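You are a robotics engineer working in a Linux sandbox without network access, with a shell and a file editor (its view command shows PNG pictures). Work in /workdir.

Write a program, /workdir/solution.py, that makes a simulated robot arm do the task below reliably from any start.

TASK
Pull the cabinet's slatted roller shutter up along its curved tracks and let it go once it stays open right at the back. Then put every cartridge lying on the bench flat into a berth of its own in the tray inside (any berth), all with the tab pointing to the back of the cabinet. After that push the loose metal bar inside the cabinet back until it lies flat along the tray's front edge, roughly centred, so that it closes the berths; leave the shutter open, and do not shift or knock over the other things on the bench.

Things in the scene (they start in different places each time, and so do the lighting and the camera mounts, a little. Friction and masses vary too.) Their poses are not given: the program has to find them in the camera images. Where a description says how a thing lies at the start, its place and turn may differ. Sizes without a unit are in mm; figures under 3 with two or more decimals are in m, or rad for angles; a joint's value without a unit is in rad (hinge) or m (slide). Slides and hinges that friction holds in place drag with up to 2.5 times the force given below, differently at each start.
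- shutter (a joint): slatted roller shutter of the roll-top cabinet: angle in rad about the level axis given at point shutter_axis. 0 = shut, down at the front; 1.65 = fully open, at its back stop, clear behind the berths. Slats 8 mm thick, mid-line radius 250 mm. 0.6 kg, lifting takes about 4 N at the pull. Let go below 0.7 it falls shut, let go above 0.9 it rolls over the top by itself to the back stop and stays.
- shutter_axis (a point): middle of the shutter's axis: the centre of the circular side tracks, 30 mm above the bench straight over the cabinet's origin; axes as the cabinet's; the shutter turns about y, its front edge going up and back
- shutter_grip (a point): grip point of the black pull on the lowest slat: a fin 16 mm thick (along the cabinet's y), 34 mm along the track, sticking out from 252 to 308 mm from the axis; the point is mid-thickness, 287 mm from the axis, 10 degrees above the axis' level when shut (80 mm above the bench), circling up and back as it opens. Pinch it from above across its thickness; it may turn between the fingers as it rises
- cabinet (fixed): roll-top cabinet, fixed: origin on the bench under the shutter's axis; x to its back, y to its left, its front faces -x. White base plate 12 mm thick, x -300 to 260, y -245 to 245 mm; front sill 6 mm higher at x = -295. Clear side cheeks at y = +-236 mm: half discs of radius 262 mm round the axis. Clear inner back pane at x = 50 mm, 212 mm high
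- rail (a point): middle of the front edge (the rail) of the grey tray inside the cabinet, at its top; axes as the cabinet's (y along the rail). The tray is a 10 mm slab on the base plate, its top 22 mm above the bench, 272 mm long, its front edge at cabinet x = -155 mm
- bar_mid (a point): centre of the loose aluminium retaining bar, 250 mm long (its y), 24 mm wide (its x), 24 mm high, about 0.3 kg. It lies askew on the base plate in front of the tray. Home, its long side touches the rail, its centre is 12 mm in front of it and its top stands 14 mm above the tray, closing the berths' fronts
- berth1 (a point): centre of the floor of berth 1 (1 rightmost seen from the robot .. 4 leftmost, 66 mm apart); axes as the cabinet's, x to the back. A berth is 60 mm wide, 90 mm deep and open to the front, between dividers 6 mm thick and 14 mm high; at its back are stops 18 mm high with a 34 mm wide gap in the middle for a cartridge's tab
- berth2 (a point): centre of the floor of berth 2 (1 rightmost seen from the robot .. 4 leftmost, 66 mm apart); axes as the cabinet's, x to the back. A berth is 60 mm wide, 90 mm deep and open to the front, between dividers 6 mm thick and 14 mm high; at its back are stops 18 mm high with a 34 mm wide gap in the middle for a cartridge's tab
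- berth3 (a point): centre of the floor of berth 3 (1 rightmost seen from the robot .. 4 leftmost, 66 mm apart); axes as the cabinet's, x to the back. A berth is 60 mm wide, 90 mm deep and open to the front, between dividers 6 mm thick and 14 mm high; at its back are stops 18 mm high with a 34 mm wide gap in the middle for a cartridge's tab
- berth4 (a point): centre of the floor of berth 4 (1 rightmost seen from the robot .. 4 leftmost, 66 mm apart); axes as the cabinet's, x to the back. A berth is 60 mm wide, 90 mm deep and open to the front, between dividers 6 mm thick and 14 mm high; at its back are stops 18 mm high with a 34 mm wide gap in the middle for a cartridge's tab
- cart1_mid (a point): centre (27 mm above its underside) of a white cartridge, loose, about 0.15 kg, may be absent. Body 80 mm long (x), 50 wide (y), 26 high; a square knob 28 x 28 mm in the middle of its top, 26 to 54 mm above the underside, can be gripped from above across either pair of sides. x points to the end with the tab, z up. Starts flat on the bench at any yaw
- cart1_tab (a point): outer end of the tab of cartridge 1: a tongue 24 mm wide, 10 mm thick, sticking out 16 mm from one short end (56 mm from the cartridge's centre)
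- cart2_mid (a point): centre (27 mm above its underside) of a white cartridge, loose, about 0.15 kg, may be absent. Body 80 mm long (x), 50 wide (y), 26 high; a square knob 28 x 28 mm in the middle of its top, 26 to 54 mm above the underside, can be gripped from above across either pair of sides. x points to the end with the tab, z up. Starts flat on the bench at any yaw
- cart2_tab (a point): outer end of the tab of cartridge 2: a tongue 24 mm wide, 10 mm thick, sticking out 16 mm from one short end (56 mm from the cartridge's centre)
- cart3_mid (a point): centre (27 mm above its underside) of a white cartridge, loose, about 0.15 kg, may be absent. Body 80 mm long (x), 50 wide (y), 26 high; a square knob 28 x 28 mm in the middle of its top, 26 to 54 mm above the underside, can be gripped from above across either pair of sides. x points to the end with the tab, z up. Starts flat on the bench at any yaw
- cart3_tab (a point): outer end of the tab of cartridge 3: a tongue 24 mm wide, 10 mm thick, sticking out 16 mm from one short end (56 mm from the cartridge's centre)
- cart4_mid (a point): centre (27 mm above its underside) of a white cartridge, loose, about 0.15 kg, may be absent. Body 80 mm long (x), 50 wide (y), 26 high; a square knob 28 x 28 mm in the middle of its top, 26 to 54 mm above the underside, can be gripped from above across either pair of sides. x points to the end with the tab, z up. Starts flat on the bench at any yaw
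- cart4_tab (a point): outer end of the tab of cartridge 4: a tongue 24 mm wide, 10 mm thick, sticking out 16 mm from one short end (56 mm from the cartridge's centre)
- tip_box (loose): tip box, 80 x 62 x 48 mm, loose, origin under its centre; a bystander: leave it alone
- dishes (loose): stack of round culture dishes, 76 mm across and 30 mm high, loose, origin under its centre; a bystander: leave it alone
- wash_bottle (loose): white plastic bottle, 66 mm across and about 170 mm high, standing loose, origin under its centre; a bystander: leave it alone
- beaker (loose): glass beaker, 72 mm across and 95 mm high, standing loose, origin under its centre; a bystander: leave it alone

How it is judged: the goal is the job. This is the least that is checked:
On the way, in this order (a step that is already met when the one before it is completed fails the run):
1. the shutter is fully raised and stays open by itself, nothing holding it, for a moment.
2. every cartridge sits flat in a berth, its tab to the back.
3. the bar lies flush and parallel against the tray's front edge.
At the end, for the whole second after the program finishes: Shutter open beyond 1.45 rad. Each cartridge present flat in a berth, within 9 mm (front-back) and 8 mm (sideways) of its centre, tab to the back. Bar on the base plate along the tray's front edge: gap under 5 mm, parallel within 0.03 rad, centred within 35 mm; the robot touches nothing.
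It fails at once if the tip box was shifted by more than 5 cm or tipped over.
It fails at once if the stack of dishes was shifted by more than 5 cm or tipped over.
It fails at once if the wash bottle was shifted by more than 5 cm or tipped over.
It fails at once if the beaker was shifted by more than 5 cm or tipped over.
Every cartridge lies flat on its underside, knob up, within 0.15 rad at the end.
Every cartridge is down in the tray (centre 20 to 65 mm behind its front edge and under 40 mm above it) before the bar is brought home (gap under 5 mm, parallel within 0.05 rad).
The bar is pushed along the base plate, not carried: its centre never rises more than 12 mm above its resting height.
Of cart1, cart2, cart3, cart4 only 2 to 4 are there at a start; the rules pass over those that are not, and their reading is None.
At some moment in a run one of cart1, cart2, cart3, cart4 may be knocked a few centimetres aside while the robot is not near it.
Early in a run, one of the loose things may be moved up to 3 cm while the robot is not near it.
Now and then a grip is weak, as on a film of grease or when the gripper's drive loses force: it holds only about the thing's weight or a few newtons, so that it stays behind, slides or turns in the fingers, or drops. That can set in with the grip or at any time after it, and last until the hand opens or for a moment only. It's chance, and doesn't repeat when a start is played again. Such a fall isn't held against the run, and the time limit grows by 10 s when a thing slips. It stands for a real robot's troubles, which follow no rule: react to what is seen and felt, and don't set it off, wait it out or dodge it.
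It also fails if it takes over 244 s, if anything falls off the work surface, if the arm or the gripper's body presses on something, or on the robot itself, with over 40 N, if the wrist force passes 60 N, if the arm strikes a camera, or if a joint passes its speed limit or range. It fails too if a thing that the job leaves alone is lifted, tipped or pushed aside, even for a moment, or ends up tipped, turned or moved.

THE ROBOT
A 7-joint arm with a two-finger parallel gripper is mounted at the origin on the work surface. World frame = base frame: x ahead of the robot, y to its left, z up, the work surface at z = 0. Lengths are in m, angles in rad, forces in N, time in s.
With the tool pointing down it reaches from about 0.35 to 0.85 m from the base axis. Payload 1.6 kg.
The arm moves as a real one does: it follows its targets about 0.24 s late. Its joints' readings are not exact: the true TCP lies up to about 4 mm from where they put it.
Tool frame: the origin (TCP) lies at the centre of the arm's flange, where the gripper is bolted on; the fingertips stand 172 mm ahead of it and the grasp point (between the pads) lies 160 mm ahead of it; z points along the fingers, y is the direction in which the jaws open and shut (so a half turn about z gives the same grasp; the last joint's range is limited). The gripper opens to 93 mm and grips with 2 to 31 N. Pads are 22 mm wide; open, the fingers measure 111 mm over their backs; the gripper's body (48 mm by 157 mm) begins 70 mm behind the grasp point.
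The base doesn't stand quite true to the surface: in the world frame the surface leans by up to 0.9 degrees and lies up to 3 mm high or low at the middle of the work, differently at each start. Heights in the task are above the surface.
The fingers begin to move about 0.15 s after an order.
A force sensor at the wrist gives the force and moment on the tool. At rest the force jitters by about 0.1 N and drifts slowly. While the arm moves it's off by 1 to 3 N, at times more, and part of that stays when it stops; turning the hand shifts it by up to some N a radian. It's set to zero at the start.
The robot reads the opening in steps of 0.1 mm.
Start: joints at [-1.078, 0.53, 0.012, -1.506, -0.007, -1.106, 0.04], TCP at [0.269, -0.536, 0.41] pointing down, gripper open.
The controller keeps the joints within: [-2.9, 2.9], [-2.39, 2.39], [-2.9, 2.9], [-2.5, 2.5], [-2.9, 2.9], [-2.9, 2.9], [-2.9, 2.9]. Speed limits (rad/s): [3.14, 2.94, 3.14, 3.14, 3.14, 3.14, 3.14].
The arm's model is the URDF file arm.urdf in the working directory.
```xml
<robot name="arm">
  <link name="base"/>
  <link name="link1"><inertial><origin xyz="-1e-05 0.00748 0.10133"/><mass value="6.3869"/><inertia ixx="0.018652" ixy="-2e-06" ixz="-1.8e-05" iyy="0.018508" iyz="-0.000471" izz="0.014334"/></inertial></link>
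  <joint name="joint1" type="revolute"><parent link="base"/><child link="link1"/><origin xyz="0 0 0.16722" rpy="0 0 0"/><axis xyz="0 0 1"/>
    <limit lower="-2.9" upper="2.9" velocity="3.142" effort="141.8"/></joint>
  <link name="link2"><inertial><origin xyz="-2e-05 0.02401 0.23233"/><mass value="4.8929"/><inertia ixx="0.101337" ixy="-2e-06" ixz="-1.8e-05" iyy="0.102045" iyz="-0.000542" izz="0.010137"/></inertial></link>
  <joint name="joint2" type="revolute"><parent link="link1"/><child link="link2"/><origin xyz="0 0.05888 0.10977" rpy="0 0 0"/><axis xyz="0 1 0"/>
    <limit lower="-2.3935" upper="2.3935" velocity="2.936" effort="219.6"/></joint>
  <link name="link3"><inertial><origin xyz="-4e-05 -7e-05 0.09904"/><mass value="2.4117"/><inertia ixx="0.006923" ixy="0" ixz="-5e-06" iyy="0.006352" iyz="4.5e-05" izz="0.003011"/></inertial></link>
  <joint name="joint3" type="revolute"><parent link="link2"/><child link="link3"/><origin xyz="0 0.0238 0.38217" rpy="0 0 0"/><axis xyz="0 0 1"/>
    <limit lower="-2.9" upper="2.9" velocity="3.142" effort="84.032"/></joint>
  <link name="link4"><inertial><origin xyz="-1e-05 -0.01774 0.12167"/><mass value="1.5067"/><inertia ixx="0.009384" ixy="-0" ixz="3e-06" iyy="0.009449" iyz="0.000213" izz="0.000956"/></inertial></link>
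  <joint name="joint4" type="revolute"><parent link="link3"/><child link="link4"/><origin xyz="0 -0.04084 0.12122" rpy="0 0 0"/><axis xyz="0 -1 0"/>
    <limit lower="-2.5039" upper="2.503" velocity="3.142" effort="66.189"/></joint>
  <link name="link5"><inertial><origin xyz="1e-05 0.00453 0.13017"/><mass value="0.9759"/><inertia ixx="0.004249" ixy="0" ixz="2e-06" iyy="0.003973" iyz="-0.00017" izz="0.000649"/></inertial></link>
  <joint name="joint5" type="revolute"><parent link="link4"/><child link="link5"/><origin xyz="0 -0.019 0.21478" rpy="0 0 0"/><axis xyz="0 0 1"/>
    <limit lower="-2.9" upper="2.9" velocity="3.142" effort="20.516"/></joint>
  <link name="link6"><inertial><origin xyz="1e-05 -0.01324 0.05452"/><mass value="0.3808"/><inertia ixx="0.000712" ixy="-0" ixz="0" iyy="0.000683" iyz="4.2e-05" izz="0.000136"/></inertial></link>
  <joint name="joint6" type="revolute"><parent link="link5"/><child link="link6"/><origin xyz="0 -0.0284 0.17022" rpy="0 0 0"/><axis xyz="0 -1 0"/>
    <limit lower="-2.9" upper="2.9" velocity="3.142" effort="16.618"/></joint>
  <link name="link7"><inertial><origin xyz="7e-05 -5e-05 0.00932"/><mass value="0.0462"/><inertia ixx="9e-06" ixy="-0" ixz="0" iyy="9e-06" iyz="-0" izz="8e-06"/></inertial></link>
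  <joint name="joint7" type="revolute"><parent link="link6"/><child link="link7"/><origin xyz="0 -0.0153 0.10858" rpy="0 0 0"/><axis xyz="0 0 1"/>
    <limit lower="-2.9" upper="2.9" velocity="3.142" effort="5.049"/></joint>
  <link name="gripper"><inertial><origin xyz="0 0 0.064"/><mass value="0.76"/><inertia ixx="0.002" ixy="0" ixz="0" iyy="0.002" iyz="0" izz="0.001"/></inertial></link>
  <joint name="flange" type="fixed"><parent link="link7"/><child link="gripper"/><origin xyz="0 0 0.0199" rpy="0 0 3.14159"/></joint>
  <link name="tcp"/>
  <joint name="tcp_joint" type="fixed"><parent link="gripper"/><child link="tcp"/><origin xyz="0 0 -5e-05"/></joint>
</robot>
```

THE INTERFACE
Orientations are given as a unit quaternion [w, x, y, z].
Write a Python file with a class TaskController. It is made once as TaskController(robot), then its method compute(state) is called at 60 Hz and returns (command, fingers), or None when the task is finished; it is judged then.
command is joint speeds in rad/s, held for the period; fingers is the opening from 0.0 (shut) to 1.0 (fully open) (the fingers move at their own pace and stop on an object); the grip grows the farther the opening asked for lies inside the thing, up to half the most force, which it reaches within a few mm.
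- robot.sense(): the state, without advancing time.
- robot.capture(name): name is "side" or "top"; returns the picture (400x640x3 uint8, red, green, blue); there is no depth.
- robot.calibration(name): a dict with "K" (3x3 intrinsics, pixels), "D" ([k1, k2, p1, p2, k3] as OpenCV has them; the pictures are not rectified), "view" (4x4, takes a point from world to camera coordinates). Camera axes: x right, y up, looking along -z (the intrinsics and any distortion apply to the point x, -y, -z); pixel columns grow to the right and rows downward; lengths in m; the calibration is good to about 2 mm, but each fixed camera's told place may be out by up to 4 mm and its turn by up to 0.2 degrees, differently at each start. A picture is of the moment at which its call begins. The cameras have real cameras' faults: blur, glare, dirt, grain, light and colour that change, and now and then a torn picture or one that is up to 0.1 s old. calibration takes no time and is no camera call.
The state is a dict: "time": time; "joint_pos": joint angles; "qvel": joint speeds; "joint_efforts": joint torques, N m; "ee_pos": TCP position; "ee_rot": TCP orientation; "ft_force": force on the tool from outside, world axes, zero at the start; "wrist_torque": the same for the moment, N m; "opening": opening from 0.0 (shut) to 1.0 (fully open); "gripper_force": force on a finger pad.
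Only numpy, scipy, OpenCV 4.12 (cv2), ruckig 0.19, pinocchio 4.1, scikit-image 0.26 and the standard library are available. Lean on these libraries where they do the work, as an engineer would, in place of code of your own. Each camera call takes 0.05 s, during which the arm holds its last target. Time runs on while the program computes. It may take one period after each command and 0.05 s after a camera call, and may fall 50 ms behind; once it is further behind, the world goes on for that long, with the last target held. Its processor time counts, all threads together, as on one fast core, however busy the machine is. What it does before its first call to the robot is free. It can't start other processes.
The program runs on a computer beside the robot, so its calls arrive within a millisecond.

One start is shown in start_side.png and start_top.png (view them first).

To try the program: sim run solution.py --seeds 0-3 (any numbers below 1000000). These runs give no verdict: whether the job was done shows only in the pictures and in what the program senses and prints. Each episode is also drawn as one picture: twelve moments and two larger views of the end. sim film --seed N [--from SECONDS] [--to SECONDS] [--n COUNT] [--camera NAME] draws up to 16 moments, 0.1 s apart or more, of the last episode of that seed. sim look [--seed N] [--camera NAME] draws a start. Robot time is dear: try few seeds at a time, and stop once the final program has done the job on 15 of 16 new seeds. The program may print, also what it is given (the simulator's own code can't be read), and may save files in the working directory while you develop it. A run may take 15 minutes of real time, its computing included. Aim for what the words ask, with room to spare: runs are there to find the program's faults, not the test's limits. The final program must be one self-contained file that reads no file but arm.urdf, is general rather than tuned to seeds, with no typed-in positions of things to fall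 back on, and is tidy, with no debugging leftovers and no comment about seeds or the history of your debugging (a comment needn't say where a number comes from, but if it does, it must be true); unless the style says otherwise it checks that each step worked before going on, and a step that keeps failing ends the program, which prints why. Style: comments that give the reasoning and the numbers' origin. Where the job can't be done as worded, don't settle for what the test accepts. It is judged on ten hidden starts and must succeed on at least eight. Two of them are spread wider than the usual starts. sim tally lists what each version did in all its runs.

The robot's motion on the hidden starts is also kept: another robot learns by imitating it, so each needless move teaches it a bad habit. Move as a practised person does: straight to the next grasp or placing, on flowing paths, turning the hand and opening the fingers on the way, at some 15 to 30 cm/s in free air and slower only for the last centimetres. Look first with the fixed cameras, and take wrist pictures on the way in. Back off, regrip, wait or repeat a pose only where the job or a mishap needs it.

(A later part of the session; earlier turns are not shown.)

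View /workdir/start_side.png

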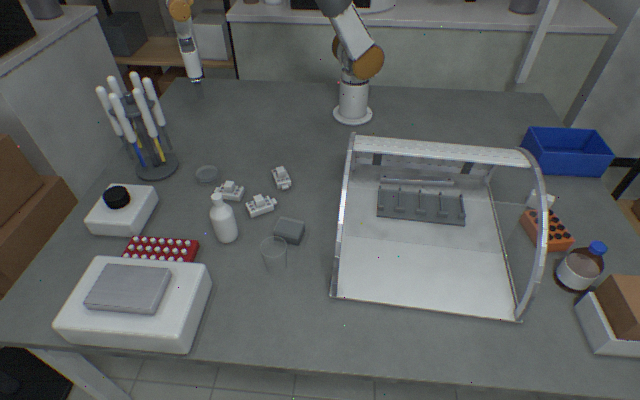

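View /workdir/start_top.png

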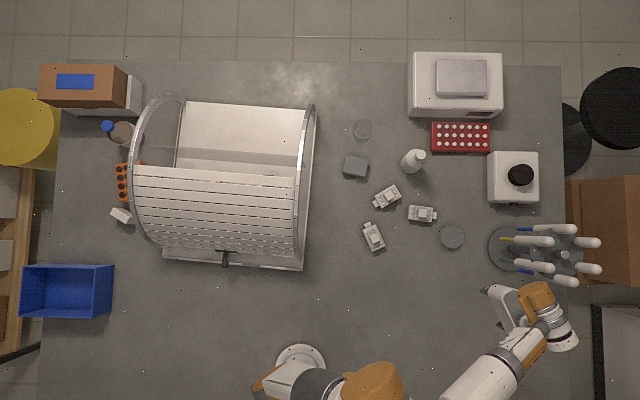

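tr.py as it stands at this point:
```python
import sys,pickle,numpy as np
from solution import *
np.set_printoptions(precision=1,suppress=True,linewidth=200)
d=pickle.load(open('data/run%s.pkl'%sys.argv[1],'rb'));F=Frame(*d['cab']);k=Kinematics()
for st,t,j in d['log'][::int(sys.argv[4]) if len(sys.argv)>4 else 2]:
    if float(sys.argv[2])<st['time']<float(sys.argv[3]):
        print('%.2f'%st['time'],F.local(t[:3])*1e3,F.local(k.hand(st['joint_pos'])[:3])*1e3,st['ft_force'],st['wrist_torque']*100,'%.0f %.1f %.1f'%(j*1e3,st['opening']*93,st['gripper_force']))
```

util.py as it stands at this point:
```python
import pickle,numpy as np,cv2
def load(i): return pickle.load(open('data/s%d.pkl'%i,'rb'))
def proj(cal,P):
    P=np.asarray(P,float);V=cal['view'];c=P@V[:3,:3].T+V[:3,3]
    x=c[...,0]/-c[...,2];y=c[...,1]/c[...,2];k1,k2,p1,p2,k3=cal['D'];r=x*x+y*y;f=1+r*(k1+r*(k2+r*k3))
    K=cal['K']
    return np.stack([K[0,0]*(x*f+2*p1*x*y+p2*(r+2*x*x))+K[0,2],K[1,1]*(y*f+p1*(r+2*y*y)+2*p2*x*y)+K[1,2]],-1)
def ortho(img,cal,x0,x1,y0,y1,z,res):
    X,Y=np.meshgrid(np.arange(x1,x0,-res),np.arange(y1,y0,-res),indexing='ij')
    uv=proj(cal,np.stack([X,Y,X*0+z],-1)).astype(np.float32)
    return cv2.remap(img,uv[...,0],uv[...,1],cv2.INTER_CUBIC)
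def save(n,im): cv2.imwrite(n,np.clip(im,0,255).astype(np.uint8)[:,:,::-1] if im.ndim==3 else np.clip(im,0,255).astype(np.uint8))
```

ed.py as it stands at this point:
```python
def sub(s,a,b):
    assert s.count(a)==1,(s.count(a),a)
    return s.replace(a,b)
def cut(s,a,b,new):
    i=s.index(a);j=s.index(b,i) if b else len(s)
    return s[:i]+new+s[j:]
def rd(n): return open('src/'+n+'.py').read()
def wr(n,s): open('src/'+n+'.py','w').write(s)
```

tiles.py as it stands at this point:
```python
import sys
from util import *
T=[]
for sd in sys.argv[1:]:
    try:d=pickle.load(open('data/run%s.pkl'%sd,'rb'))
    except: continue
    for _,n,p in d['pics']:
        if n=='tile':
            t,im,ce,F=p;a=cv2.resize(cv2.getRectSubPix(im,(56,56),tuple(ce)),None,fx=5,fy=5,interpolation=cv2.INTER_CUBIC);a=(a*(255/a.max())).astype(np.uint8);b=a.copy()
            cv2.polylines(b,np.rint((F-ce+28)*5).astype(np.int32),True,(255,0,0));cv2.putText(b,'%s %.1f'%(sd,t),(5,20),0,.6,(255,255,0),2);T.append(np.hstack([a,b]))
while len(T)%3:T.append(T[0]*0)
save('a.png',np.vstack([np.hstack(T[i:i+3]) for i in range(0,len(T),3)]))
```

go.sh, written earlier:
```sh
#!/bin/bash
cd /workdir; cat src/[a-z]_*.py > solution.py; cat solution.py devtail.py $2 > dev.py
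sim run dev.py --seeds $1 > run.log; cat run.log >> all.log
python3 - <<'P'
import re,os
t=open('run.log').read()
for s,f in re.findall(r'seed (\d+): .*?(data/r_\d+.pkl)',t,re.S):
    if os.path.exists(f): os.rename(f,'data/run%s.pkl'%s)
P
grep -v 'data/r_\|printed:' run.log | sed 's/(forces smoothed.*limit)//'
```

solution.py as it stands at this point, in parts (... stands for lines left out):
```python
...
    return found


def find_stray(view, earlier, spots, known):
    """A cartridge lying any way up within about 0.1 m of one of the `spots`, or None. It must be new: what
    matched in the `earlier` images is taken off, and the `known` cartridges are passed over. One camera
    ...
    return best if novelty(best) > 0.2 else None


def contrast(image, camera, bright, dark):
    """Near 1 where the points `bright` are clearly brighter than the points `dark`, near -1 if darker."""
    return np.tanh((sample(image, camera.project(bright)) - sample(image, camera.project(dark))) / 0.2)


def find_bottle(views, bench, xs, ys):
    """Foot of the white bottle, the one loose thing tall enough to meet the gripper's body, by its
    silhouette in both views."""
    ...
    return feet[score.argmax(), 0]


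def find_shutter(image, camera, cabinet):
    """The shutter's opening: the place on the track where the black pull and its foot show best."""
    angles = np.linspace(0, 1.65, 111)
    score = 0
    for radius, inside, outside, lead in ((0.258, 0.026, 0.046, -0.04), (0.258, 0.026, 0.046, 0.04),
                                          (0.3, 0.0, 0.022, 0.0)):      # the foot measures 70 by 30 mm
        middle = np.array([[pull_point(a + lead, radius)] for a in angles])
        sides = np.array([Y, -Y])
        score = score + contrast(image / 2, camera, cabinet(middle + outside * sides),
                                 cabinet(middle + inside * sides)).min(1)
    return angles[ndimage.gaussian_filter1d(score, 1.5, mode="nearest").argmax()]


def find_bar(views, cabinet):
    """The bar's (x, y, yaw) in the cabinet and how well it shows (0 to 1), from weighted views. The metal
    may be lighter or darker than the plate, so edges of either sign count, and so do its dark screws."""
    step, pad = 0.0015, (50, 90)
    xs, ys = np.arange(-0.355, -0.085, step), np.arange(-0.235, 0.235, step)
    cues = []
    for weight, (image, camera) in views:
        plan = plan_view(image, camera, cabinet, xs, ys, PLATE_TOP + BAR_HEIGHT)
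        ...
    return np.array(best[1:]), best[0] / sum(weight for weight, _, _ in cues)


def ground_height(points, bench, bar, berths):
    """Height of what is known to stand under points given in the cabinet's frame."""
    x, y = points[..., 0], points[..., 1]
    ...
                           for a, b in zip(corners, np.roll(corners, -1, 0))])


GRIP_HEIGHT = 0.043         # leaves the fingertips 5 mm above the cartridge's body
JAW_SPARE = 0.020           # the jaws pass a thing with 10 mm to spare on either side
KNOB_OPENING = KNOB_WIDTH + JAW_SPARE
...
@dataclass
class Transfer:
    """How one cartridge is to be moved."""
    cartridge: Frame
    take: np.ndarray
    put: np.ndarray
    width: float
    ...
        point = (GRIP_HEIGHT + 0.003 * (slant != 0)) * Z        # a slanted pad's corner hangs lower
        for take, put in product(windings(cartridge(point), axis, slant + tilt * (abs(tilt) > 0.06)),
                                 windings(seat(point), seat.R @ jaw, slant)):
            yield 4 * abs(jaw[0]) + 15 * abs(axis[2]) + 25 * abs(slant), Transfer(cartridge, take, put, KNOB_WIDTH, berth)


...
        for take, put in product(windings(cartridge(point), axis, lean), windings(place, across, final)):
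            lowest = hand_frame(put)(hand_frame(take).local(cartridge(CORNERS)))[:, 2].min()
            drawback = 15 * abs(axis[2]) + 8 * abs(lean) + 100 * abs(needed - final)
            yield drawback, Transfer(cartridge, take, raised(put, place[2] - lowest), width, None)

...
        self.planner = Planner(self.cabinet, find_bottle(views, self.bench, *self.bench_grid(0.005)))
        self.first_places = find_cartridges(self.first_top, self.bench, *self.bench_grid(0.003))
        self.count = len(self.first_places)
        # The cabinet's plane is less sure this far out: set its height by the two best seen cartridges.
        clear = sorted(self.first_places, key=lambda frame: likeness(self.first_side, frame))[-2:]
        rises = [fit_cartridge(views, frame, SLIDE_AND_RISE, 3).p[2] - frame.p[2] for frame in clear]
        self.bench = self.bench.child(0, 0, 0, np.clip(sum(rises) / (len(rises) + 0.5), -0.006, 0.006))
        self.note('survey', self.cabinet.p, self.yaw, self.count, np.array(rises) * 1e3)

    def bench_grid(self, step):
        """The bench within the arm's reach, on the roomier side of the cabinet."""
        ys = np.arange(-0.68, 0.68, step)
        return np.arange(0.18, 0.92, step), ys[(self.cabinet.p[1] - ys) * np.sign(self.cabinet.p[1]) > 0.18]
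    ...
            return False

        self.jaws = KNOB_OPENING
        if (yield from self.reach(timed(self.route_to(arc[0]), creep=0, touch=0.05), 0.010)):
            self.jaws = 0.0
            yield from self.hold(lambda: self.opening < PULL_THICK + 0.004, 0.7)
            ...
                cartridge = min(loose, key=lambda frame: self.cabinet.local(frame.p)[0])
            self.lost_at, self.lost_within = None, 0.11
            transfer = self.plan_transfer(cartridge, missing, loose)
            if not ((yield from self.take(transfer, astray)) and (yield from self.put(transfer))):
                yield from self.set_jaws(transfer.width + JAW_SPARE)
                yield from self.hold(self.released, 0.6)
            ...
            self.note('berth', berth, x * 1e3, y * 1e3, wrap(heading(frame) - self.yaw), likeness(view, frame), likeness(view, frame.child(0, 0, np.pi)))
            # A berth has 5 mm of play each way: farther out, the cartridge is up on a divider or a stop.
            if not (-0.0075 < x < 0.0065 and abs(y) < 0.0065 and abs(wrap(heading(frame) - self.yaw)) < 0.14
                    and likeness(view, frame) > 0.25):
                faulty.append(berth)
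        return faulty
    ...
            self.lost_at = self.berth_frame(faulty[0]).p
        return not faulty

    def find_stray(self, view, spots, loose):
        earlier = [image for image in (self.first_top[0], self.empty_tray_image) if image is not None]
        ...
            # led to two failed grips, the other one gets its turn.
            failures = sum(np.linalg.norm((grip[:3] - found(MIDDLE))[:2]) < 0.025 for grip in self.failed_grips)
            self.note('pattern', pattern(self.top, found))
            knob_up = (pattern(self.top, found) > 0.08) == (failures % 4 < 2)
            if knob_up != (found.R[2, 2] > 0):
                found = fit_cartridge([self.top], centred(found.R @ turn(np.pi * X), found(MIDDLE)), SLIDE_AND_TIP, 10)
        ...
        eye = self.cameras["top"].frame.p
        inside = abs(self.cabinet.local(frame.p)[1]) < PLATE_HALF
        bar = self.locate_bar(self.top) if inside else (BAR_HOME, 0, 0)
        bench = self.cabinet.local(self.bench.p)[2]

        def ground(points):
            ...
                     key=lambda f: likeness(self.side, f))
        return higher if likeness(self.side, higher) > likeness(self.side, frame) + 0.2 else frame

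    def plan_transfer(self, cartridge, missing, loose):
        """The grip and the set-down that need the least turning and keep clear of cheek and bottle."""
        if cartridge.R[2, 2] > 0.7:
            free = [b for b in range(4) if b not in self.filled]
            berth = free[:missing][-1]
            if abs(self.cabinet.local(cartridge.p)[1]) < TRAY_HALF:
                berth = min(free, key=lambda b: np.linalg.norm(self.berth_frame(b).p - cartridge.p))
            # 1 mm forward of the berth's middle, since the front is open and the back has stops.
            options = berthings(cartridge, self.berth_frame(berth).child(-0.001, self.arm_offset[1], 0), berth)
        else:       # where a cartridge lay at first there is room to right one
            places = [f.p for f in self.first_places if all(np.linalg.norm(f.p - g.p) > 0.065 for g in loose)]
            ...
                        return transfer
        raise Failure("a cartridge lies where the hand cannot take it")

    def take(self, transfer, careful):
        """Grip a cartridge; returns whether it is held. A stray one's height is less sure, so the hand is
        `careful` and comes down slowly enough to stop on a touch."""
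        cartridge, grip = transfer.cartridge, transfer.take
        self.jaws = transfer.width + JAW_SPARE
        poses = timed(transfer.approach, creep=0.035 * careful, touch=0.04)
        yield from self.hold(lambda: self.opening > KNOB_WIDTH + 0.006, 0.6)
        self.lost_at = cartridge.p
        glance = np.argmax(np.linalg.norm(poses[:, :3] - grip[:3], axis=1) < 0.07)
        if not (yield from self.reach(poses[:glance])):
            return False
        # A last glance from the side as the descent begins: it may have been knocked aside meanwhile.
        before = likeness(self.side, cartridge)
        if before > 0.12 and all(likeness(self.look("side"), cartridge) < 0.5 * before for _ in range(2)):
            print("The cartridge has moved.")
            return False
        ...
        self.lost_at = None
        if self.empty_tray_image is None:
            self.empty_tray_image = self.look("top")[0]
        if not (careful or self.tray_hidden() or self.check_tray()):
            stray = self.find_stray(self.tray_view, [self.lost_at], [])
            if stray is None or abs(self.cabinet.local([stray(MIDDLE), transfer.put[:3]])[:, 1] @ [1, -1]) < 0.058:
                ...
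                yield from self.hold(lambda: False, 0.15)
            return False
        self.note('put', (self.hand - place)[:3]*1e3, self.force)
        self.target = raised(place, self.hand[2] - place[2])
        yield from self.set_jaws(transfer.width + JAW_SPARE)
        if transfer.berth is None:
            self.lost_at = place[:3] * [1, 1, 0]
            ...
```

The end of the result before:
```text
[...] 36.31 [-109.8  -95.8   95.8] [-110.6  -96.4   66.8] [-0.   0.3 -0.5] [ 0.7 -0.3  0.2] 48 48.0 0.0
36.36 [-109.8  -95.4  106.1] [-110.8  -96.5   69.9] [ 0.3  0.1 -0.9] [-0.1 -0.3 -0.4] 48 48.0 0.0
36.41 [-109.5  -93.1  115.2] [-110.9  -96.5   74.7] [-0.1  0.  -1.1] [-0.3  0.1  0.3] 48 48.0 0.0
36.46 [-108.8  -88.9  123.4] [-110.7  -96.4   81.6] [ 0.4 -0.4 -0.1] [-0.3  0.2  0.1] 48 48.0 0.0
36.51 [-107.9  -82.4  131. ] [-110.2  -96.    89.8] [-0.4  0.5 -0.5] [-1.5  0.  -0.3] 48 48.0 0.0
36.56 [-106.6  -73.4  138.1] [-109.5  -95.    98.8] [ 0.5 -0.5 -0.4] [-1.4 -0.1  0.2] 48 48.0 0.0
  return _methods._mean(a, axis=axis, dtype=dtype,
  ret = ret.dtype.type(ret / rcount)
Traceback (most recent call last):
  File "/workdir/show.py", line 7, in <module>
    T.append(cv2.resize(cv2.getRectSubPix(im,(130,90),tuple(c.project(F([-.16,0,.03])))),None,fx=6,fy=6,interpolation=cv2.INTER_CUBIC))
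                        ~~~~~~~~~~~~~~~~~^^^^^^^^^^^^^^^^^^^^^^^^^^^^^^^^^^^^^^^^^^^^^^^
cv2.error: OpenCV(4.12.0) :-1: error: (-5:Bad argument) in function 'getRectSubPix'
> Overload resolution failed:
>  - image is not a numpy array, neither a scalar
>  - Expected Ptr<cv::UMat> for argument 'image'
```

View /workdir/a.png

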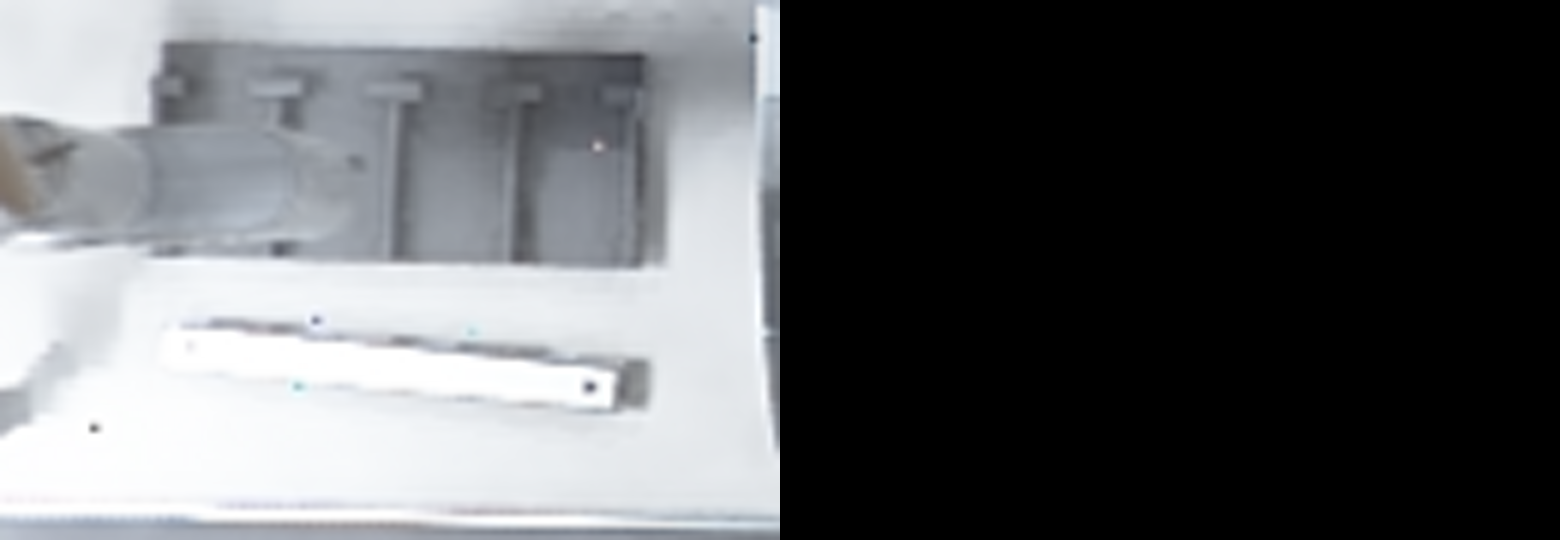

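```bash
cd /workdir; python3 tr.py 10 10.1 11 3; python3 tr.py 10 13.7 14.7 3; python3 - <<'E'
from util import *
from solution import *
import glob
for f in sorted(glob.glob('data/run*.pkl')):
    d=pickle.load(open(f,'rb'));F=Frame(*d['cab']);o=[]
    for nm in('top','side'):
        k=d['cams'][nm];c=Camera(k[0],k[1],Frame(k[2],k[3]))
        o.append(sorted({round(float(find_shutter(develop([p]),c,F)),2) for t,n,p in d['pics'] if n==nm and (t>9 or t<1)}))
    print(f,o)
d=pickle.load(open('data/run10.pkl','rb'));im=[p for t,n,p in d['pics'] if n=='top'][-1]
save('b.png',cv2.resize(im[80:320,80:380],None,fx=4,fy=4,interpolation=cv2.INTER_CUBIC))
E
```

View /workdir/b.png

```text
10.14 [-196.8 -437.2   48. ] [-195.3 -435.9   83.9] [-0.7 -0.6  0.5] [ 0.6  0.1 -0.3] 48 48.0 0.0
10.19 [-196.8 -437.3   45.4] [-195.9 -435.9   74.6] [-0.  -0.3 -0.1] [ 0.2 -0.1 -0.1] 48 48.0 0.0
10.24 [-196.8 -437.3   44.2] [-196.3 -436.    66.8] [-0.6 -1.2 -0.4] [0.3 1.1 0.1] 48 48.0 0.0
10.29 [-196.8 -437.3   44.2] [-196.6 -436.    60.6] [-0.2 -0.1  0.2] [ 0.1 -0.5 -0.4] 48 48.0 0.0
10.34 [-196.8 -437.3   44.2] [-196.6 -436.1   55.7] [ 0.2  0.1 -0.7] [ 1.4 -0.   0.2] 48 48.0 0.0
10.39 [-196.8 -437.3   44.2] [-196.6 -436.2   52.1] [ 1.  -0.2 -0.2] [-0.9 -0.4  0.4] 48 48.0 0.0
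10.44 [-196.8 -437.3   44.2] [-196.5 -436.4   49.7] [ 0.4 -0.8 -0.6] [ 0.9  0.6 -0.3] 0 48.0 0.0
10.64 [-196.8 -437.3   44.2] [-196.3 -437.1   46.3] [-1.9  0.5  3.8] [10.1 33.9 -0.9] 0 41.5 2.1
10.69 [-196.8 -437.3   44.2] [-195.6 -437.4   46.4] [ 5.9  2.4 30.2] [ 67.4 -49.7   5.9] 0 32.5 26.9
10.74 [-196.8 -437.3   44.5] [-194.5 -437.8   46.6] [ 5.1  2.  17.8] [ 37.4 -87.9  -1.2] 0 29.3 21.5
10.79 [-196.8 -437.3   46.2] [-194.2 -437.9   46.7] [ 2.   1.2 15.8] [36.3 -0.4 -1.2] 0 27.9 25.4
10.84 [-196.8 -437.2   50.3] [-194.2 -437.9   46.6] [ 2.   0.9 15.7] [33.2  2.6 -1.3] 0 27.9 25.4
10.89 [-196.8 -437.2   56.7] [-194.2 -437.9   46.7] [ 2.1  0.9 14.5] [28.7 -4.6 -1.1] 0 27.9 25.2
10.94 [-196.8 -437.1   65.3] [-194.7 -437.8   46.8] [ 0.3 -0.1 -1.9] [-0.7 -1.5  0.4] 0 27.9 24.3
10.99 [-196.7 -437.1   76.1] [-196.2 -437.3   47.6] [ 0.4  0.2 -2.7] [1.4 1.7 0.2] 0 27.9 24.3
13.74 [-111.    30.1   70.2] [-112.7   27.2   93. ] [-0.2 -0.2 -2.5] [ 1.8 -1.5  1.2] 0 27.9 24.3
13.79 [-111.    30.1   68.7] [-111.7   28.2   87.2] [-0.3 -0.5 -2.3] [ 0.9 -1.2  0.8] 0 27.9 24.3
13.84 [-111.    30.1   67.5] [-111.1   28.9   82.6] [ 0.6 -0.8 -2.7] [ 2.2 -1.6  0.9] 0 27.9 24.3
13.89 [-111.    30.1   66.5] [-110.8   29.3   79. ] [ 0.3  0.5 -2.4] [ 0.8 -0.4  0.5] 0 27.9 24.3
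13.94 [-111.    30.1   65.6] [-110.7   29.6   76. ] [-0.3  0.  -1.9] [ 0.6 -0.5  1.2] 0 27.9 24.3
13.99 [-111.    30.1   64.7] [-110.6   29.9   73.6] [-0.6  0.1 -1.7] [0.3 0.6 0.9] 0 27.9 24.3
14.04 [-111.    30.    63.8] [-110.6   30.    71.7] [-0.5 -0.4 -2.1] [ 0.3 -0.3  0.6] 0 27.9 24.3
14.09 [-111.    30.    62.9] [-110.6   30.1   70. ] [-0.1 -0.1 -1.6] [ 0.  -0.1  0.3] 0 27.9 24.3
14.14 [-111.   30.   62.] [-110.6   30.2   68.6] [ 0.1 -0.4 -1.6] [ 0.7 -0.1  0.5] 0 27.9 24.3
14.19 [-111.    30.1   67.4] [-110.4   30.3   67.4] [ 1.  -1.2  8.9] [-0.6 12.1  1.3] 48 27.9 23.3
14.44 [-111.    30.1   68. ] [-109.9   29.7   67.5] [-0.1 -3.7  4.1] [-57.9   1.1   0.2] 48 43.0 2.1
14.49 [-111.    30.1   70.6] [-110.    29.5   67.5] [-0.1 -2.3  2.3] [-32.7  -1.    0. ] 48 46.3 1.2
14.54 [-111.    30.1   75.4] [-110.    29.5   67.6] [-0.1 -1.   0.8] [-10.2  -3.    0.3] 48 47.4 0.4
14.59 [-110.9   30.2   82.4] [-110.3   29.6   67.7] [ 0.2 -0.2 -0.5] [ 0.3 -1.4  0.3] 48 47.8 0.0
14.64 [-110.9   30.2   91.7] [-111.1   29.6   68.4] [ 0.1  0.2 -0.7] [ 0.8 -1.  -1.1] 48 47.9 0.0
14.69 [-110.9   30.3  103.2] [-111.9   29.3   70.1] [-0.2  0.4 -0.9] [-0.1 -0.1 -0.1] 48 48.0 0.0
data/run0.pkl [[0.06, 1.65], [0.1, 1.65]]
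data/run1.pkl [[0.04, 1.65], [1.6, 1.65]]
data/run10.pkl [[0.07, 0.49, 0.51, 0.94, 1.14, 1.19, 1.65], [0.9, 1.59, 1.65]]
data/run11.pkl [[0.06, 0.07, 1.65], [0.07, 0.93, 1.65]]
data/run12.pkl [[0.03, 0.04, 1.65], [1.43, 1.65]]
data/run13.pkl [[0.04, 1.65], [0.14, 1.26, 1.65]]
data/run14.pkl [[0.06, 1.65], [1.65]]
data/run15.pkl [[0.06, 1.65], [0.57, 1.02, 1.65]]
data/run16.pkl [[0.04], [1.65]]
data/run17.pkl [[0.09], [0.34, 0.36, 0.38]]
data/run2.pkl [[0.0, 1.65], [1.43, 1.65]]
data/run3.pkl [[0.04, 1.65], [0.06, 0.7, 1.65]]
data/run4.pkl [[0.06, 0.07, 1.65], [0.75, 0.77, 1.65]]
data/run5.pkl [[0.07, 1.65], [0.0, 1.65]]
data/run6.pkl [[0.06, 1.65], [0.67, 0.75, 1.65]]
data/run7.pkl [[0.04, 1.65], [0.6, 0.63, 1.65]]
data/run8.pkl [[0.04, 1.65], [1.59, 1.65]]
data/run9.pkl [[0.07, 1.65], [1.17, 1.65]]
```

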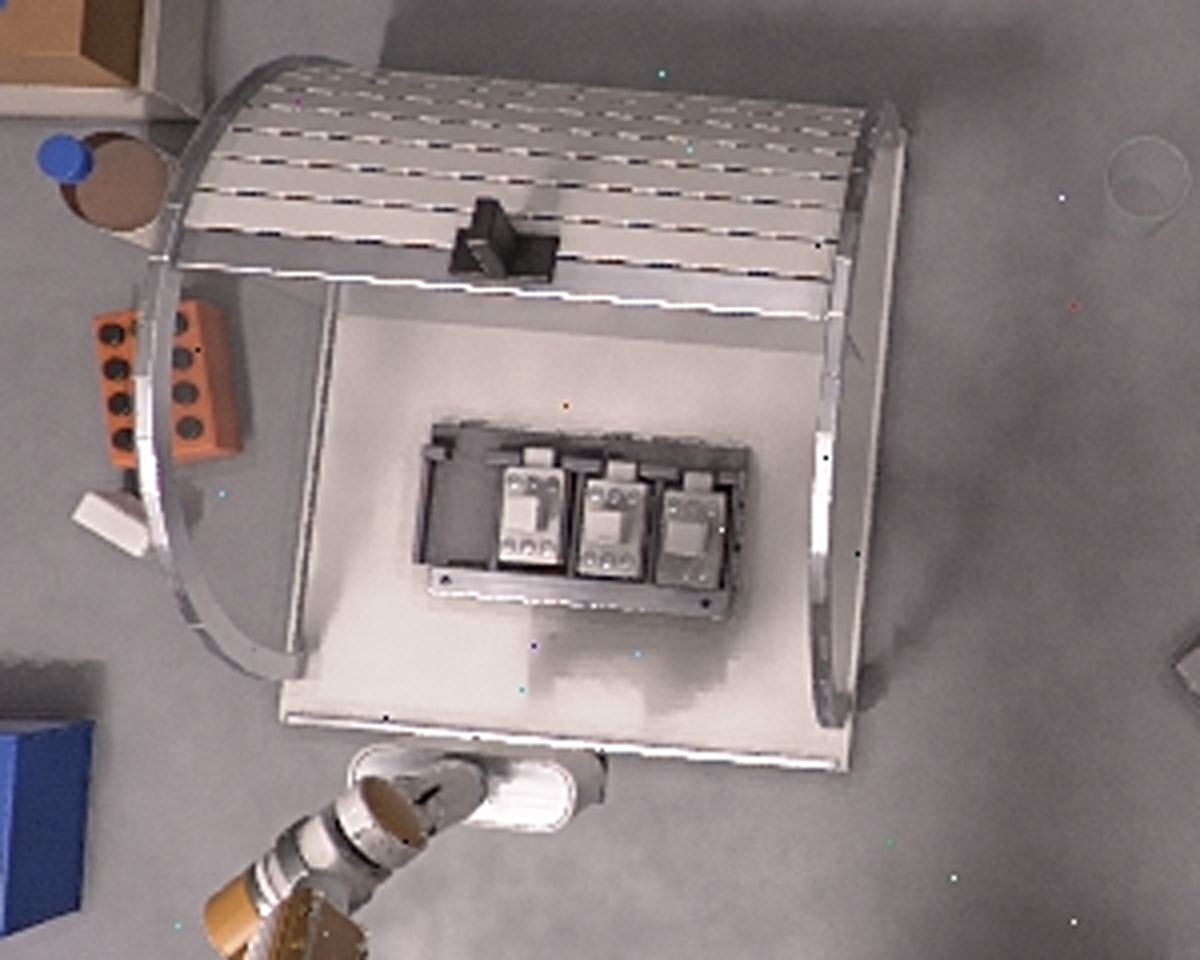

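```bash
cd /workdir; python3 - <<'E'
from ed import *
s=rd('d_things')
s=cut(s,"def contrast","def find_bottle","")
s=cut(s,"def find_shutter","def find_bar",'''def find_shutter(image, camera, cabinet):
    """The shutter's opening: the place on the track where the black foot of the pull shows best. The foot
    measures 70 by 32 mm in the pictures."""
    angles, radius = np.linspace(0, 1.65, 166), 0.258
    # Pairs of (angle ahead, y) just inside and just outside the foot's two ends, front and back.
    pairs = [((a, 0.029 * s), (a, 0.043 * s)) for a, s in product((-0.035, 0, 0.035), (-1, 1))]
    pairs += [((0.04 * d, y), (0.09 * d, y)) for d, y in product((-1, 1), (-0.027, 0.027))]
    points = np.array([[pull_point(angle + a, radius) + y * Y for pair in pairs for a, y in pair] for angle in angles])
    values = sample(image, camera.project(cabinet(points)))
    # The fin stands clear of the shutter's outline, which matters when the foot is seen edge on.
    tips = np.array([pull_point(angle, 0.298) + np.outer([0, 0.024, -0.024], Y) for angle in angles])
    fin = sample(image, camera.project(cabinet(tips)))
    score = (np.tanh((values[:, 1::2] - values[:, ::2]) / 0.4).mean(1)
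             + 0.4 * np.tanh(np.maximum(fin[:, 1:].min(1) - fin[:, 0], 0) / 0.4))
    angle = angles[ndimage.gaussian_filter1d(score, 1.5, mode="nearest").argmax()]
    return angle if angle > 0.3 else 0.0        # so low it cannot stay up


''')
s=sub(s,"def ground_height(points, bench, bar, berths):","def ground_height(points, bench, bar, berths):")
wr('d_things',s)
s=rd('e_motion');s=sub(s,"GRIP_HEIGHT = 0.043         # leaves the fingertips 5 mm","GRIP_HEIGHT = 0.045         # leaves the fingertips 7 mm");wr('e_motion',s)
s=rd('c_cart')
s=sub(s,"def find_stray(",'''def level_bench(views, bench, pivot, cartridges):
    """The cabinet's plane grows less sure away from it: tilt it about `pivot` towards the heights at which
    the two cameras together see the cartridges."""
    spread = np.array([0.006, 0.006, 0.0015])       # prior for the two slopes and the height
    rows, rises = list(np.eye(3)), [0, 0, 0]
    for frame in cartridges:
        fitted = fit_cartridge(views, frame, SLIDE_AND_RISE, 3)
        if min(likeness(view, fitted) for view in views) > 0.3:     # not hidden behind the bottle
            rows.append(np.r_[(frame.p - pivot)[:2], 1] * spread / 0.0012)
            rises.append((fitted.p[2] - frame.p[2]) / 0.0012)
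    along_x, along_y, rise = np.linalg.lstsq(np.array(rows), rises)[0] * spread
    R = turn([along_y, -along_x, 0])
    return Frame(R @ bench.R, pivot + R @ (bench.p - pivot) + rise * Z)


def find_stray(''')
wr('c_cart',s)
s=rd('f_job')
s=cut(s,"        # The cabinet's plane is less sure","\n    def bench_grid","""        self.bench = level_bench(views, self.bench, self.cabinet.p, self.first_places)
        self.note('survey', self.cabinet.p, self.yaw, self.count, np.array([-self.bench.local(f.p)[2] for f in self.first_places]) * 1e3)
""")
s=sub(s,"bench = self.cabinet.local(self.bench.p)[2]","bench = self.cabinet.local(frame.p)[2] - self.bench.local(frame.p)[2]")
s=sub(s,"touch=0.05), 0.010)","touch=0.05), 0.007)")
s=sub(s,"found) > 0.08)","found) > 0.06)")
s=sub(s,"        self.target = raised(place, self.hand[2] - place[2])\n","        self.target = raised(place, self.hand[2] - place[2] + 0.002)    # takes the pressure off as the jaws open\n")
s=sub(s,"            # 1 mm forward of","            # 2 mm forward of");s=sub(s,".child(-0.001, self.arm",".child(-0.002, self.arm")
s=sub(s,"""        if cartridge.R[2, 2] > 0.7:
            free =""","""        cartridge = Frame(seen.R, seen.p + self.arm_offset)
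        if cartridge.R[2, 2] > 0.7:
            free =""")
s=sub(s,"def plan_transfer(self, cartridge,","def plan_transfer(self, seen,")
s=sub(s,"    cartridge: Frame\n","");s=s.replace("Transfer(cartridge, ","Transfer(")
s=sub(s,"def take(self, transfer, careful):","def take(self, cartridge, transfer, astray):")
s=sub(s,"self.take(transfer, astray)","self.take(cartridge, transfer, astray)")
s=cut(s,'''        """Grip a cartridge; returns''',"        yield from self.hold(lambda: self.opening > KNOB",'''        """Grip a cartridge; returns whether it is held."""
        grip, before = transfer.take, likeness(self.side, cartridge)
        watched = before > 0.15             # the side camera sees it
        self.jaws = transfer.width + JAW_SPARE
        # If its place is less sure, come down past the knob's top slowly enough to stop on a touch.
        poses = timed(transfer.approach, creep=0.025 * (astray or not watched), touch=0.04)
''')
s=sub(s,"        before = likeness(self.side, cartridge)\n        if before > 0.12 and","        if watched and")
s=sub(s,"(careful or self.tray","(astray or self.tray")
s=sub(s,"and likeness(view, frame) > 0.25):","and likeness(view, frame) > max(0.25, likeness(view, frame.child(0, 0, np.pi)))):")
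wr('f_job',s)
E
cat src/[a-z]_*.py > solution.py; python3 - <<'E'
from util import *
from solution import *
import glob
print([float(find_shutter(develop(load(i)['top'][:3]),*(lambda F,c:(c['top'],F))(*survey_cabinet({n:develop(load(i)[n][:3]) for n in('top','side')},{n:Camera.from_calibration(load(i)[n+'_cal']) for n in('top','side')})))) for i in range(24)])
for f in sorted(glob.glob('data/run*.pkl')):
    d=pickle.load(open(f,'rb'));F=Frame(*d['cab']);k=d['cams']['top'];c=Camera(k[0],k[1],Frame(k[2],k[3]))
    print(sorted({round(float(find_shutter(develop([p]),c,F)),2) for t,n,p in d['pics'] if n=='top' and t>9}),end=' ')
E
cat inject.py > inject2.py; cat >> inject2.py <<'E'
    pulls=0;faked=False
    def pull_shutter(s,a,l):
        s.pulls+=1;g=super().pull_shutter(a,l);at=[.25,.68,1.1][int(s.cabinet.p[0]*100)%3] if s.pulls==1 else 9
        try:
            while 1:
                c=next(g);x,y,z=s.cabinet.local(s.hand[:3])
                if s.jaws==0 and np.arctan2(z-.03,-x)-PULL_SHUT>at: s.t_open=s.state['time'];at=9
                yield c
        except StopIteration as e: return e.value
    def look(s,n,shots=1):
        v=super().look(n,shots)
        if n=='side' and len(s.filled)==1 and s.lost_at is not None and s.faked<2 and s.hand[1]<-.1:
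            s.faked+=1;return np.roll(v[0],10,1),v[1]
        return v
E
./go.sh 16-19 inject2.py | grep -v 'drawn\| berth [0-3] -\?[0-9]\| loose\| bar \[' | cut -c1-330; python3 tiles.py 16 17 18 19
```

View /workdir/a.png

```text
[0.0, 0.0, 0.0, 0.0, 0.0, 0.0, 0.0, 0.0, 0.0, 0.0, 0.0, 0.0, 0.0, 0.0, 0.0, 0.0, 0.0, 0.0, 0.0, 0.0, 0.0, 0.0, 0.0, 0.0]
[1.65] [1.65] [0.0, 0.95, 1.13, 1.15, 1.65] [1.65] [1.64] [1.64, 1.65] [1.64] [1.65] [] [] [1.65] [1.63] [1.65] [1.65] [1.65] [1.64] [1.65] [1.65] seed 16: ran (66.48 s, 2.21 s of it while the program computed)
  peaks : {'wrist_N': 24.34, 'joint_speed': 0.67}
    0.0 survey [ 0.69  0.11 -0.  ] -0.03 3 [-0.75 -0.72 -0.81]
    6.6 plan [ 0.48 -0.39  0.05 -0.43  0.  ] [ 0.58  0.14  0.07 -0.03  0.  ] 2 0.90
    A cartridge slipped from the fingers.
    12.1 drop [-325.58 -277.97  162.14]
    13.6 settle [ 340.47 -199.52    2.81] [-0.01 -0.    1.  ] 0.70 [(array([-0.01, -0.  ,  1.  ]), 0.7), (array([-0.01, -0.  ,  1.  ]), 0.69), (array([-0.01, -0.  ,  1.  ]), 0.7), (array([-0.01, -0.  ,  1.  ]), 0.7), (array([-0.01, -0.  ,  1.  ]), 0.69)]
    13.6 plan [ 0.34 -0.2   0.05 -0.25  0.  ] [ 0.58  0.14  0.07 -0.03  0.  ] 2 0.89
    19.8 put [0.91 0.21 1.12] [-0.73  0.74  4.4 ]
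    19.8 plan [ 0.5  -0.25  0.05 -0.97  0.  ] [ 0.57  0.08  0.07 -0.03  0.  ] 1 2.01
    The cartridge has moved.
    23.9 settle [ 503.46 -253.32    1.63] [-0.   -0.01  1.  ] 0.57 [(array([-0.  , -0.01,  1.  ]), 0.57), (array([-0.  , -0.01,  1.  ]), 0.57), (array([-0.  , -0.01,  1.  ]), 0.58), (array([-0.  , -0.01,  1.  ]), 0.58), (array([-0.  , -0.01,  1.  ]), 0.56)]
    23.9 plan [ 0.5  -0.25  0.05 -0.98  0.  ] [ 0.57  0.08  0.07 -0.03  0.  ] 1 1.40
    A cartridge slipped from the fingers.
    29.0 drop [-158.53  -63.11  136.53]
    30.7 stray [(700.37, array([517.24, -13.93,  37.05]), array([-0.14, -0.99, -0.08])), (700.33, array([530.17,  12.69,  33.72]), array([-0.39, -0.92,  0.05])), (700.49, array([516.85,  12.05,  32.96]), array([-0.16,  0.98,  0.08])), (700.49, array([516.75,  10.77,  31.46]), array([-0.14,  0.98,  0.13]))]
    30.7 settle [515.1    7.71  63.78] [-0.14  0.98  0.13] 0.51 [(array([-0.24,  0.6 , -0.77]), 0.12), (array([-0.22,  0.98, -0.01]), 0.48), (array([-0.25,  0.97, -0.  ]), 0.48), (array([-0.01,  1.  ,  0.01]), 0.47), (array([-0.01,  1.  ,  0.01]), 0.47)]
    30.7 plan [ 0.52 -0.03  0.06  1.61  0.  ] [ 0.5  -0.28  0.06 -0.01 -1.03] None 6.78
    37.5 put [ 0.07 -0.09 -1.63] [1.01 0.27 1.95]
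    39.9 settle [ 517.61 -280.48    1.59] [ 0.   -0.01  1.  ] 0.65 [(array([ 0.  , -0.01,  1.  ]), 0.65), (array([ 0.  , -0.01,  1.  ]), 0.65), (array([ 0.  , -0.01,  1.  ]), 0.64), (array([ 0.  , -0.01,  1.  ]), 0.63), (array([ 0.  , -0.01,  1.  ]), 0.64)]
    39.9 plan [ 0.52 -0.28  0.05 -1.6   0.  ] [ 0.57  0.08  0.07 -0.03  0.  ] 1 3.28
    46.3 put [ 0.66  0.02 -0.81] [0.34 0.12 3.99]
    46.3 plan [ 0.66 -0.23  0.05 -2.57  0.  ] [ 0.57  0.01  0.07 -0.03  0.  ] 0 5.13
    A cartridge slipped from the fingers.
    52.0 drop [-208.14 -235.61  321.69]
    53.8 settle [ 229.86 -287.02    3.94] [-0.01  0.01  1.  ] 0.56 [(array([-0.01,  0.01,  1.  ]), 0.55), (array([-0.01,  0.01,  1.  ]), 0.55), (array([-0.01,  0.01,  1.  ]), 0.55), (array([-0.01,  0.01,  1.  ]), 0.57), (array([-0.01,  0.01,  1.  ]), 0.55)]
    53.8 plan [ 0.23 -0.29  0.05  0.96  0.  ] [ 0.57  0.01  0.07 -0.03  0.  ] 0 2.17
    60.7 put [ 0.8  -0.25  1.77] [-2.38  1.59  8.62]
    64.0 push True -0.52 [-6.77  2.78  4.85]
    64.9 bar after [-169.  -10.    0.] 0.85 True
    Done: 3 cartridges are berthed, the bar is home and the shutter is open.
seed 17: ran (24.09 s, 2.09 s of it while the program computed)
  peaks : {'wrist_N': 18.75, 'joint_speed': 0.32}
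    0.0 survey [ 0.63  0.26 -0.  ] -0.02 4 [ 0.08 -0.02 -0.08 -0.17]
    The pull was lost at 0.57 rad.
    7.1 shutter 0.00
    11.5 plan [ 0.36 -0.37  0.04 -0.88  0.  ] [ 0.52  0.35  0.07 -0.02  0.  ] 3 1.89
    A cartridge slipped from the fingers.
    19.2 drop [-118.95   83.78  111.75]
    20.8 stray [(800.1, array([ 407.95, -226.95,   10.08]), array([0.03, 0.38, 0.92])), (500.12, array([356.97, 453.11,  29.94]), array([ 0.05, -0.98,  0.19])), (600.11, array([442.12, 366.48,  32.56]), array([0.01, 1.  , 0.09])), (500.12, array([519.51, 373.92,  35.32]), array([ 0.98, -0.21, -0.01]))]
    Stopped: a cartridge went astray and cannot be seen.
seed 18: ran (72.23 s, 1.84 s of it while the program computed)
  peaks : {'wrist_N': 23.42, 'joint_speed': 0.69}
    0.0 survey [0.64 0.21 0.  ] -0.06 4 [-1.74 -1.28 -1.61 -1.25]
    The pull was lost at 1.02 rad.
    7.8 shutter 0.82
    10.9 plan [ 0.39 -0.45  0.04 -0.43  0.  ] [ 0.54  0.32  0.07 -0.06  0.  ] 3 0.82
    A cartridge slipped from the fingers.
    16.5 drop [-269.3  -490.14  161.85]
    18.0 settle [ 353.42 -269.27   -2.79] [0.   0.01 1.  ] 0.58 [(array([0.  , 0.01, 1.  ]), 0.58), (array([0.  , 0.01, 1.  ]), 0.57), (array([0.  , 0.01, 1.  ]), 0.58), (array([0.  , 0.01, 1.  ]), 0.57), (array([0.  , 0.01, 1.  ]), 0.58)]
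    18.0 plan [ 0.35 -0.27  0.04 -0.52  0.  ] [ 0.54  0.32  0.07 -0.06  0.  ] 3 0.93
    The hand met something on its way.
    21.9 settle [ 353.32 -269.     -2.79] [0.   0.01 1.  ] 0.53 [(array([0.  , 0.01, 1.  ]), 0.54), (array([0.  , 0.01, 1.  ]), 0.54), (array([0.  , 0.01, 1.  ]), 0.55), (array([0.  , 0.01, 1.  ]), 0.54), (array([0.  , 0.01, 1.  ]), 0.55)]
    21.9 plan [ 0.35 -0.27  0.04 -2.1   0.  ] [ 0.54  0.32  0.07 -1.64  0.  ] 3 6.19
    28.3 put [0.97 0.47 1.08] [-2.14  0.24  7.3 ]
    28.4 plan [ 0.52 -0.17  0.04 -1.31  0.  ] [ 0.53  0.25  0.07 -0.06  0.  ] 2 1.65
    The cartridge has moved.
    32.9 settle [ 520.02 -163.76   -1.6 ] [-0.    0.01  1.  ] 0.77 [(array([-0.  ,  0.01,  1.  ]), 0.78), (array([-0.  ,  0.01,  1.  ]), 0.78), (array([-0.  ,  0.01,  1.  ]), 0.78), (array([-0.  ,  0.01,  1.  ]), 0.78), (array([-0.  ,  0.01,  1.  ]), 0.77)]
    32.9 plan [ 0.52 -0.17  0.04 -1.31  0.  ] [ 0.53  0.25  0.07 -0.06  0.  ] 2 1.34
    A cartridge slipped from the fingers.
    37.5 drop [-325.47 -213.85  161.47]
    38.8 settle [282.78  -3.1   -1.93] [-0.    0.01  1.  ] 0.59 [(array([-0.  ,  0.01,  1.  ]), 0.59), (array([-0.  ,  0.01,  1.  ]), 0.58), (array([-0.  ,  0.01,  1.  ]), 0.59), (array([-0.  ,  0.01,  1.  ]), 0.59), (array([-0.  ,  0.01,  1.  ]), 0.57)]
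    38.8 plan [ 0.28 -0.    0.05  0.65 -0.25] [ 0.53  0.25  0.07  1.51 -0.25] 2 12.24
    44.6 put [-0.29 -0.36  6.71] [-1.33 -1.36  5.41]
    44.6 plan [ 0.56 -0.42  0.04  1.72  0.  ] [ 0.53  0.18  0.07 -0.06  0.  ] 1 2.07
    A cartridge slipped from the fingers.
    51.1 drop [-306.81 -307.3   162.45]
    52.5 settle [334.07 -91.27  -2.08] [ 0.01 -0.    1.  ] 0.72 [(array([ 0.01, -0.  ,  1.  ]), 0.71), (array([ 0.01, -0.  ,  1.  ]), 0.71), (array([ 0.01, -0.  ,  1.  ]), 0.69), (array([ 0.01, -0.  ,  1.  ]), 0.7), (array([ 0.01, -0.  ,  1.  ]), 0.71)]
    52.5 plan [ 0.33 -0.09  0.04  1.04  0.  ] [ 0.53  0.18  0.07 -0.06  0.  ] 1 1.20
    58.6 put [1.12 0.23 1.68] [-1.43 -1.39  5.33]
    58.7 plan [ 0.66 -0.15  0.04  1.73  0.  ] [ 0.53  0.12  0.07 -0.06  0.  ] 0 3.66
    66.4 put [ 0.69  0.12 -0.76] [-0.6  -0.17  1.23]
    69.7 push True -2.80 [-6.27  2.35  5.25]
    70.6 bar after [-166.    2.   -8.] 0.76 True
    Done: 4 cartridges are berthed, the bar is home and the shutter is open.
seed 19: stopped at 14.19 s: the force at the wrist passed 60 N (14.19 s, 0.28 s of it while the program computed)
  peaks : {'wrist_N': 66.2, 'joint_speed': 0.3}
    0.0 survey [0.68 0.19 0.  ] -0.07 2 [-2.46 -1.86]
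    6.9 plan [ 0.52 -0.37  0.04 -0.    0.  ] [ 0.57  0.16  0.07 -0.07  0.  ] 1 0.23
    A cartridge slipped from the fingers.
    14.1 drop [-113.98  -38.21   91.72]
4 run
```

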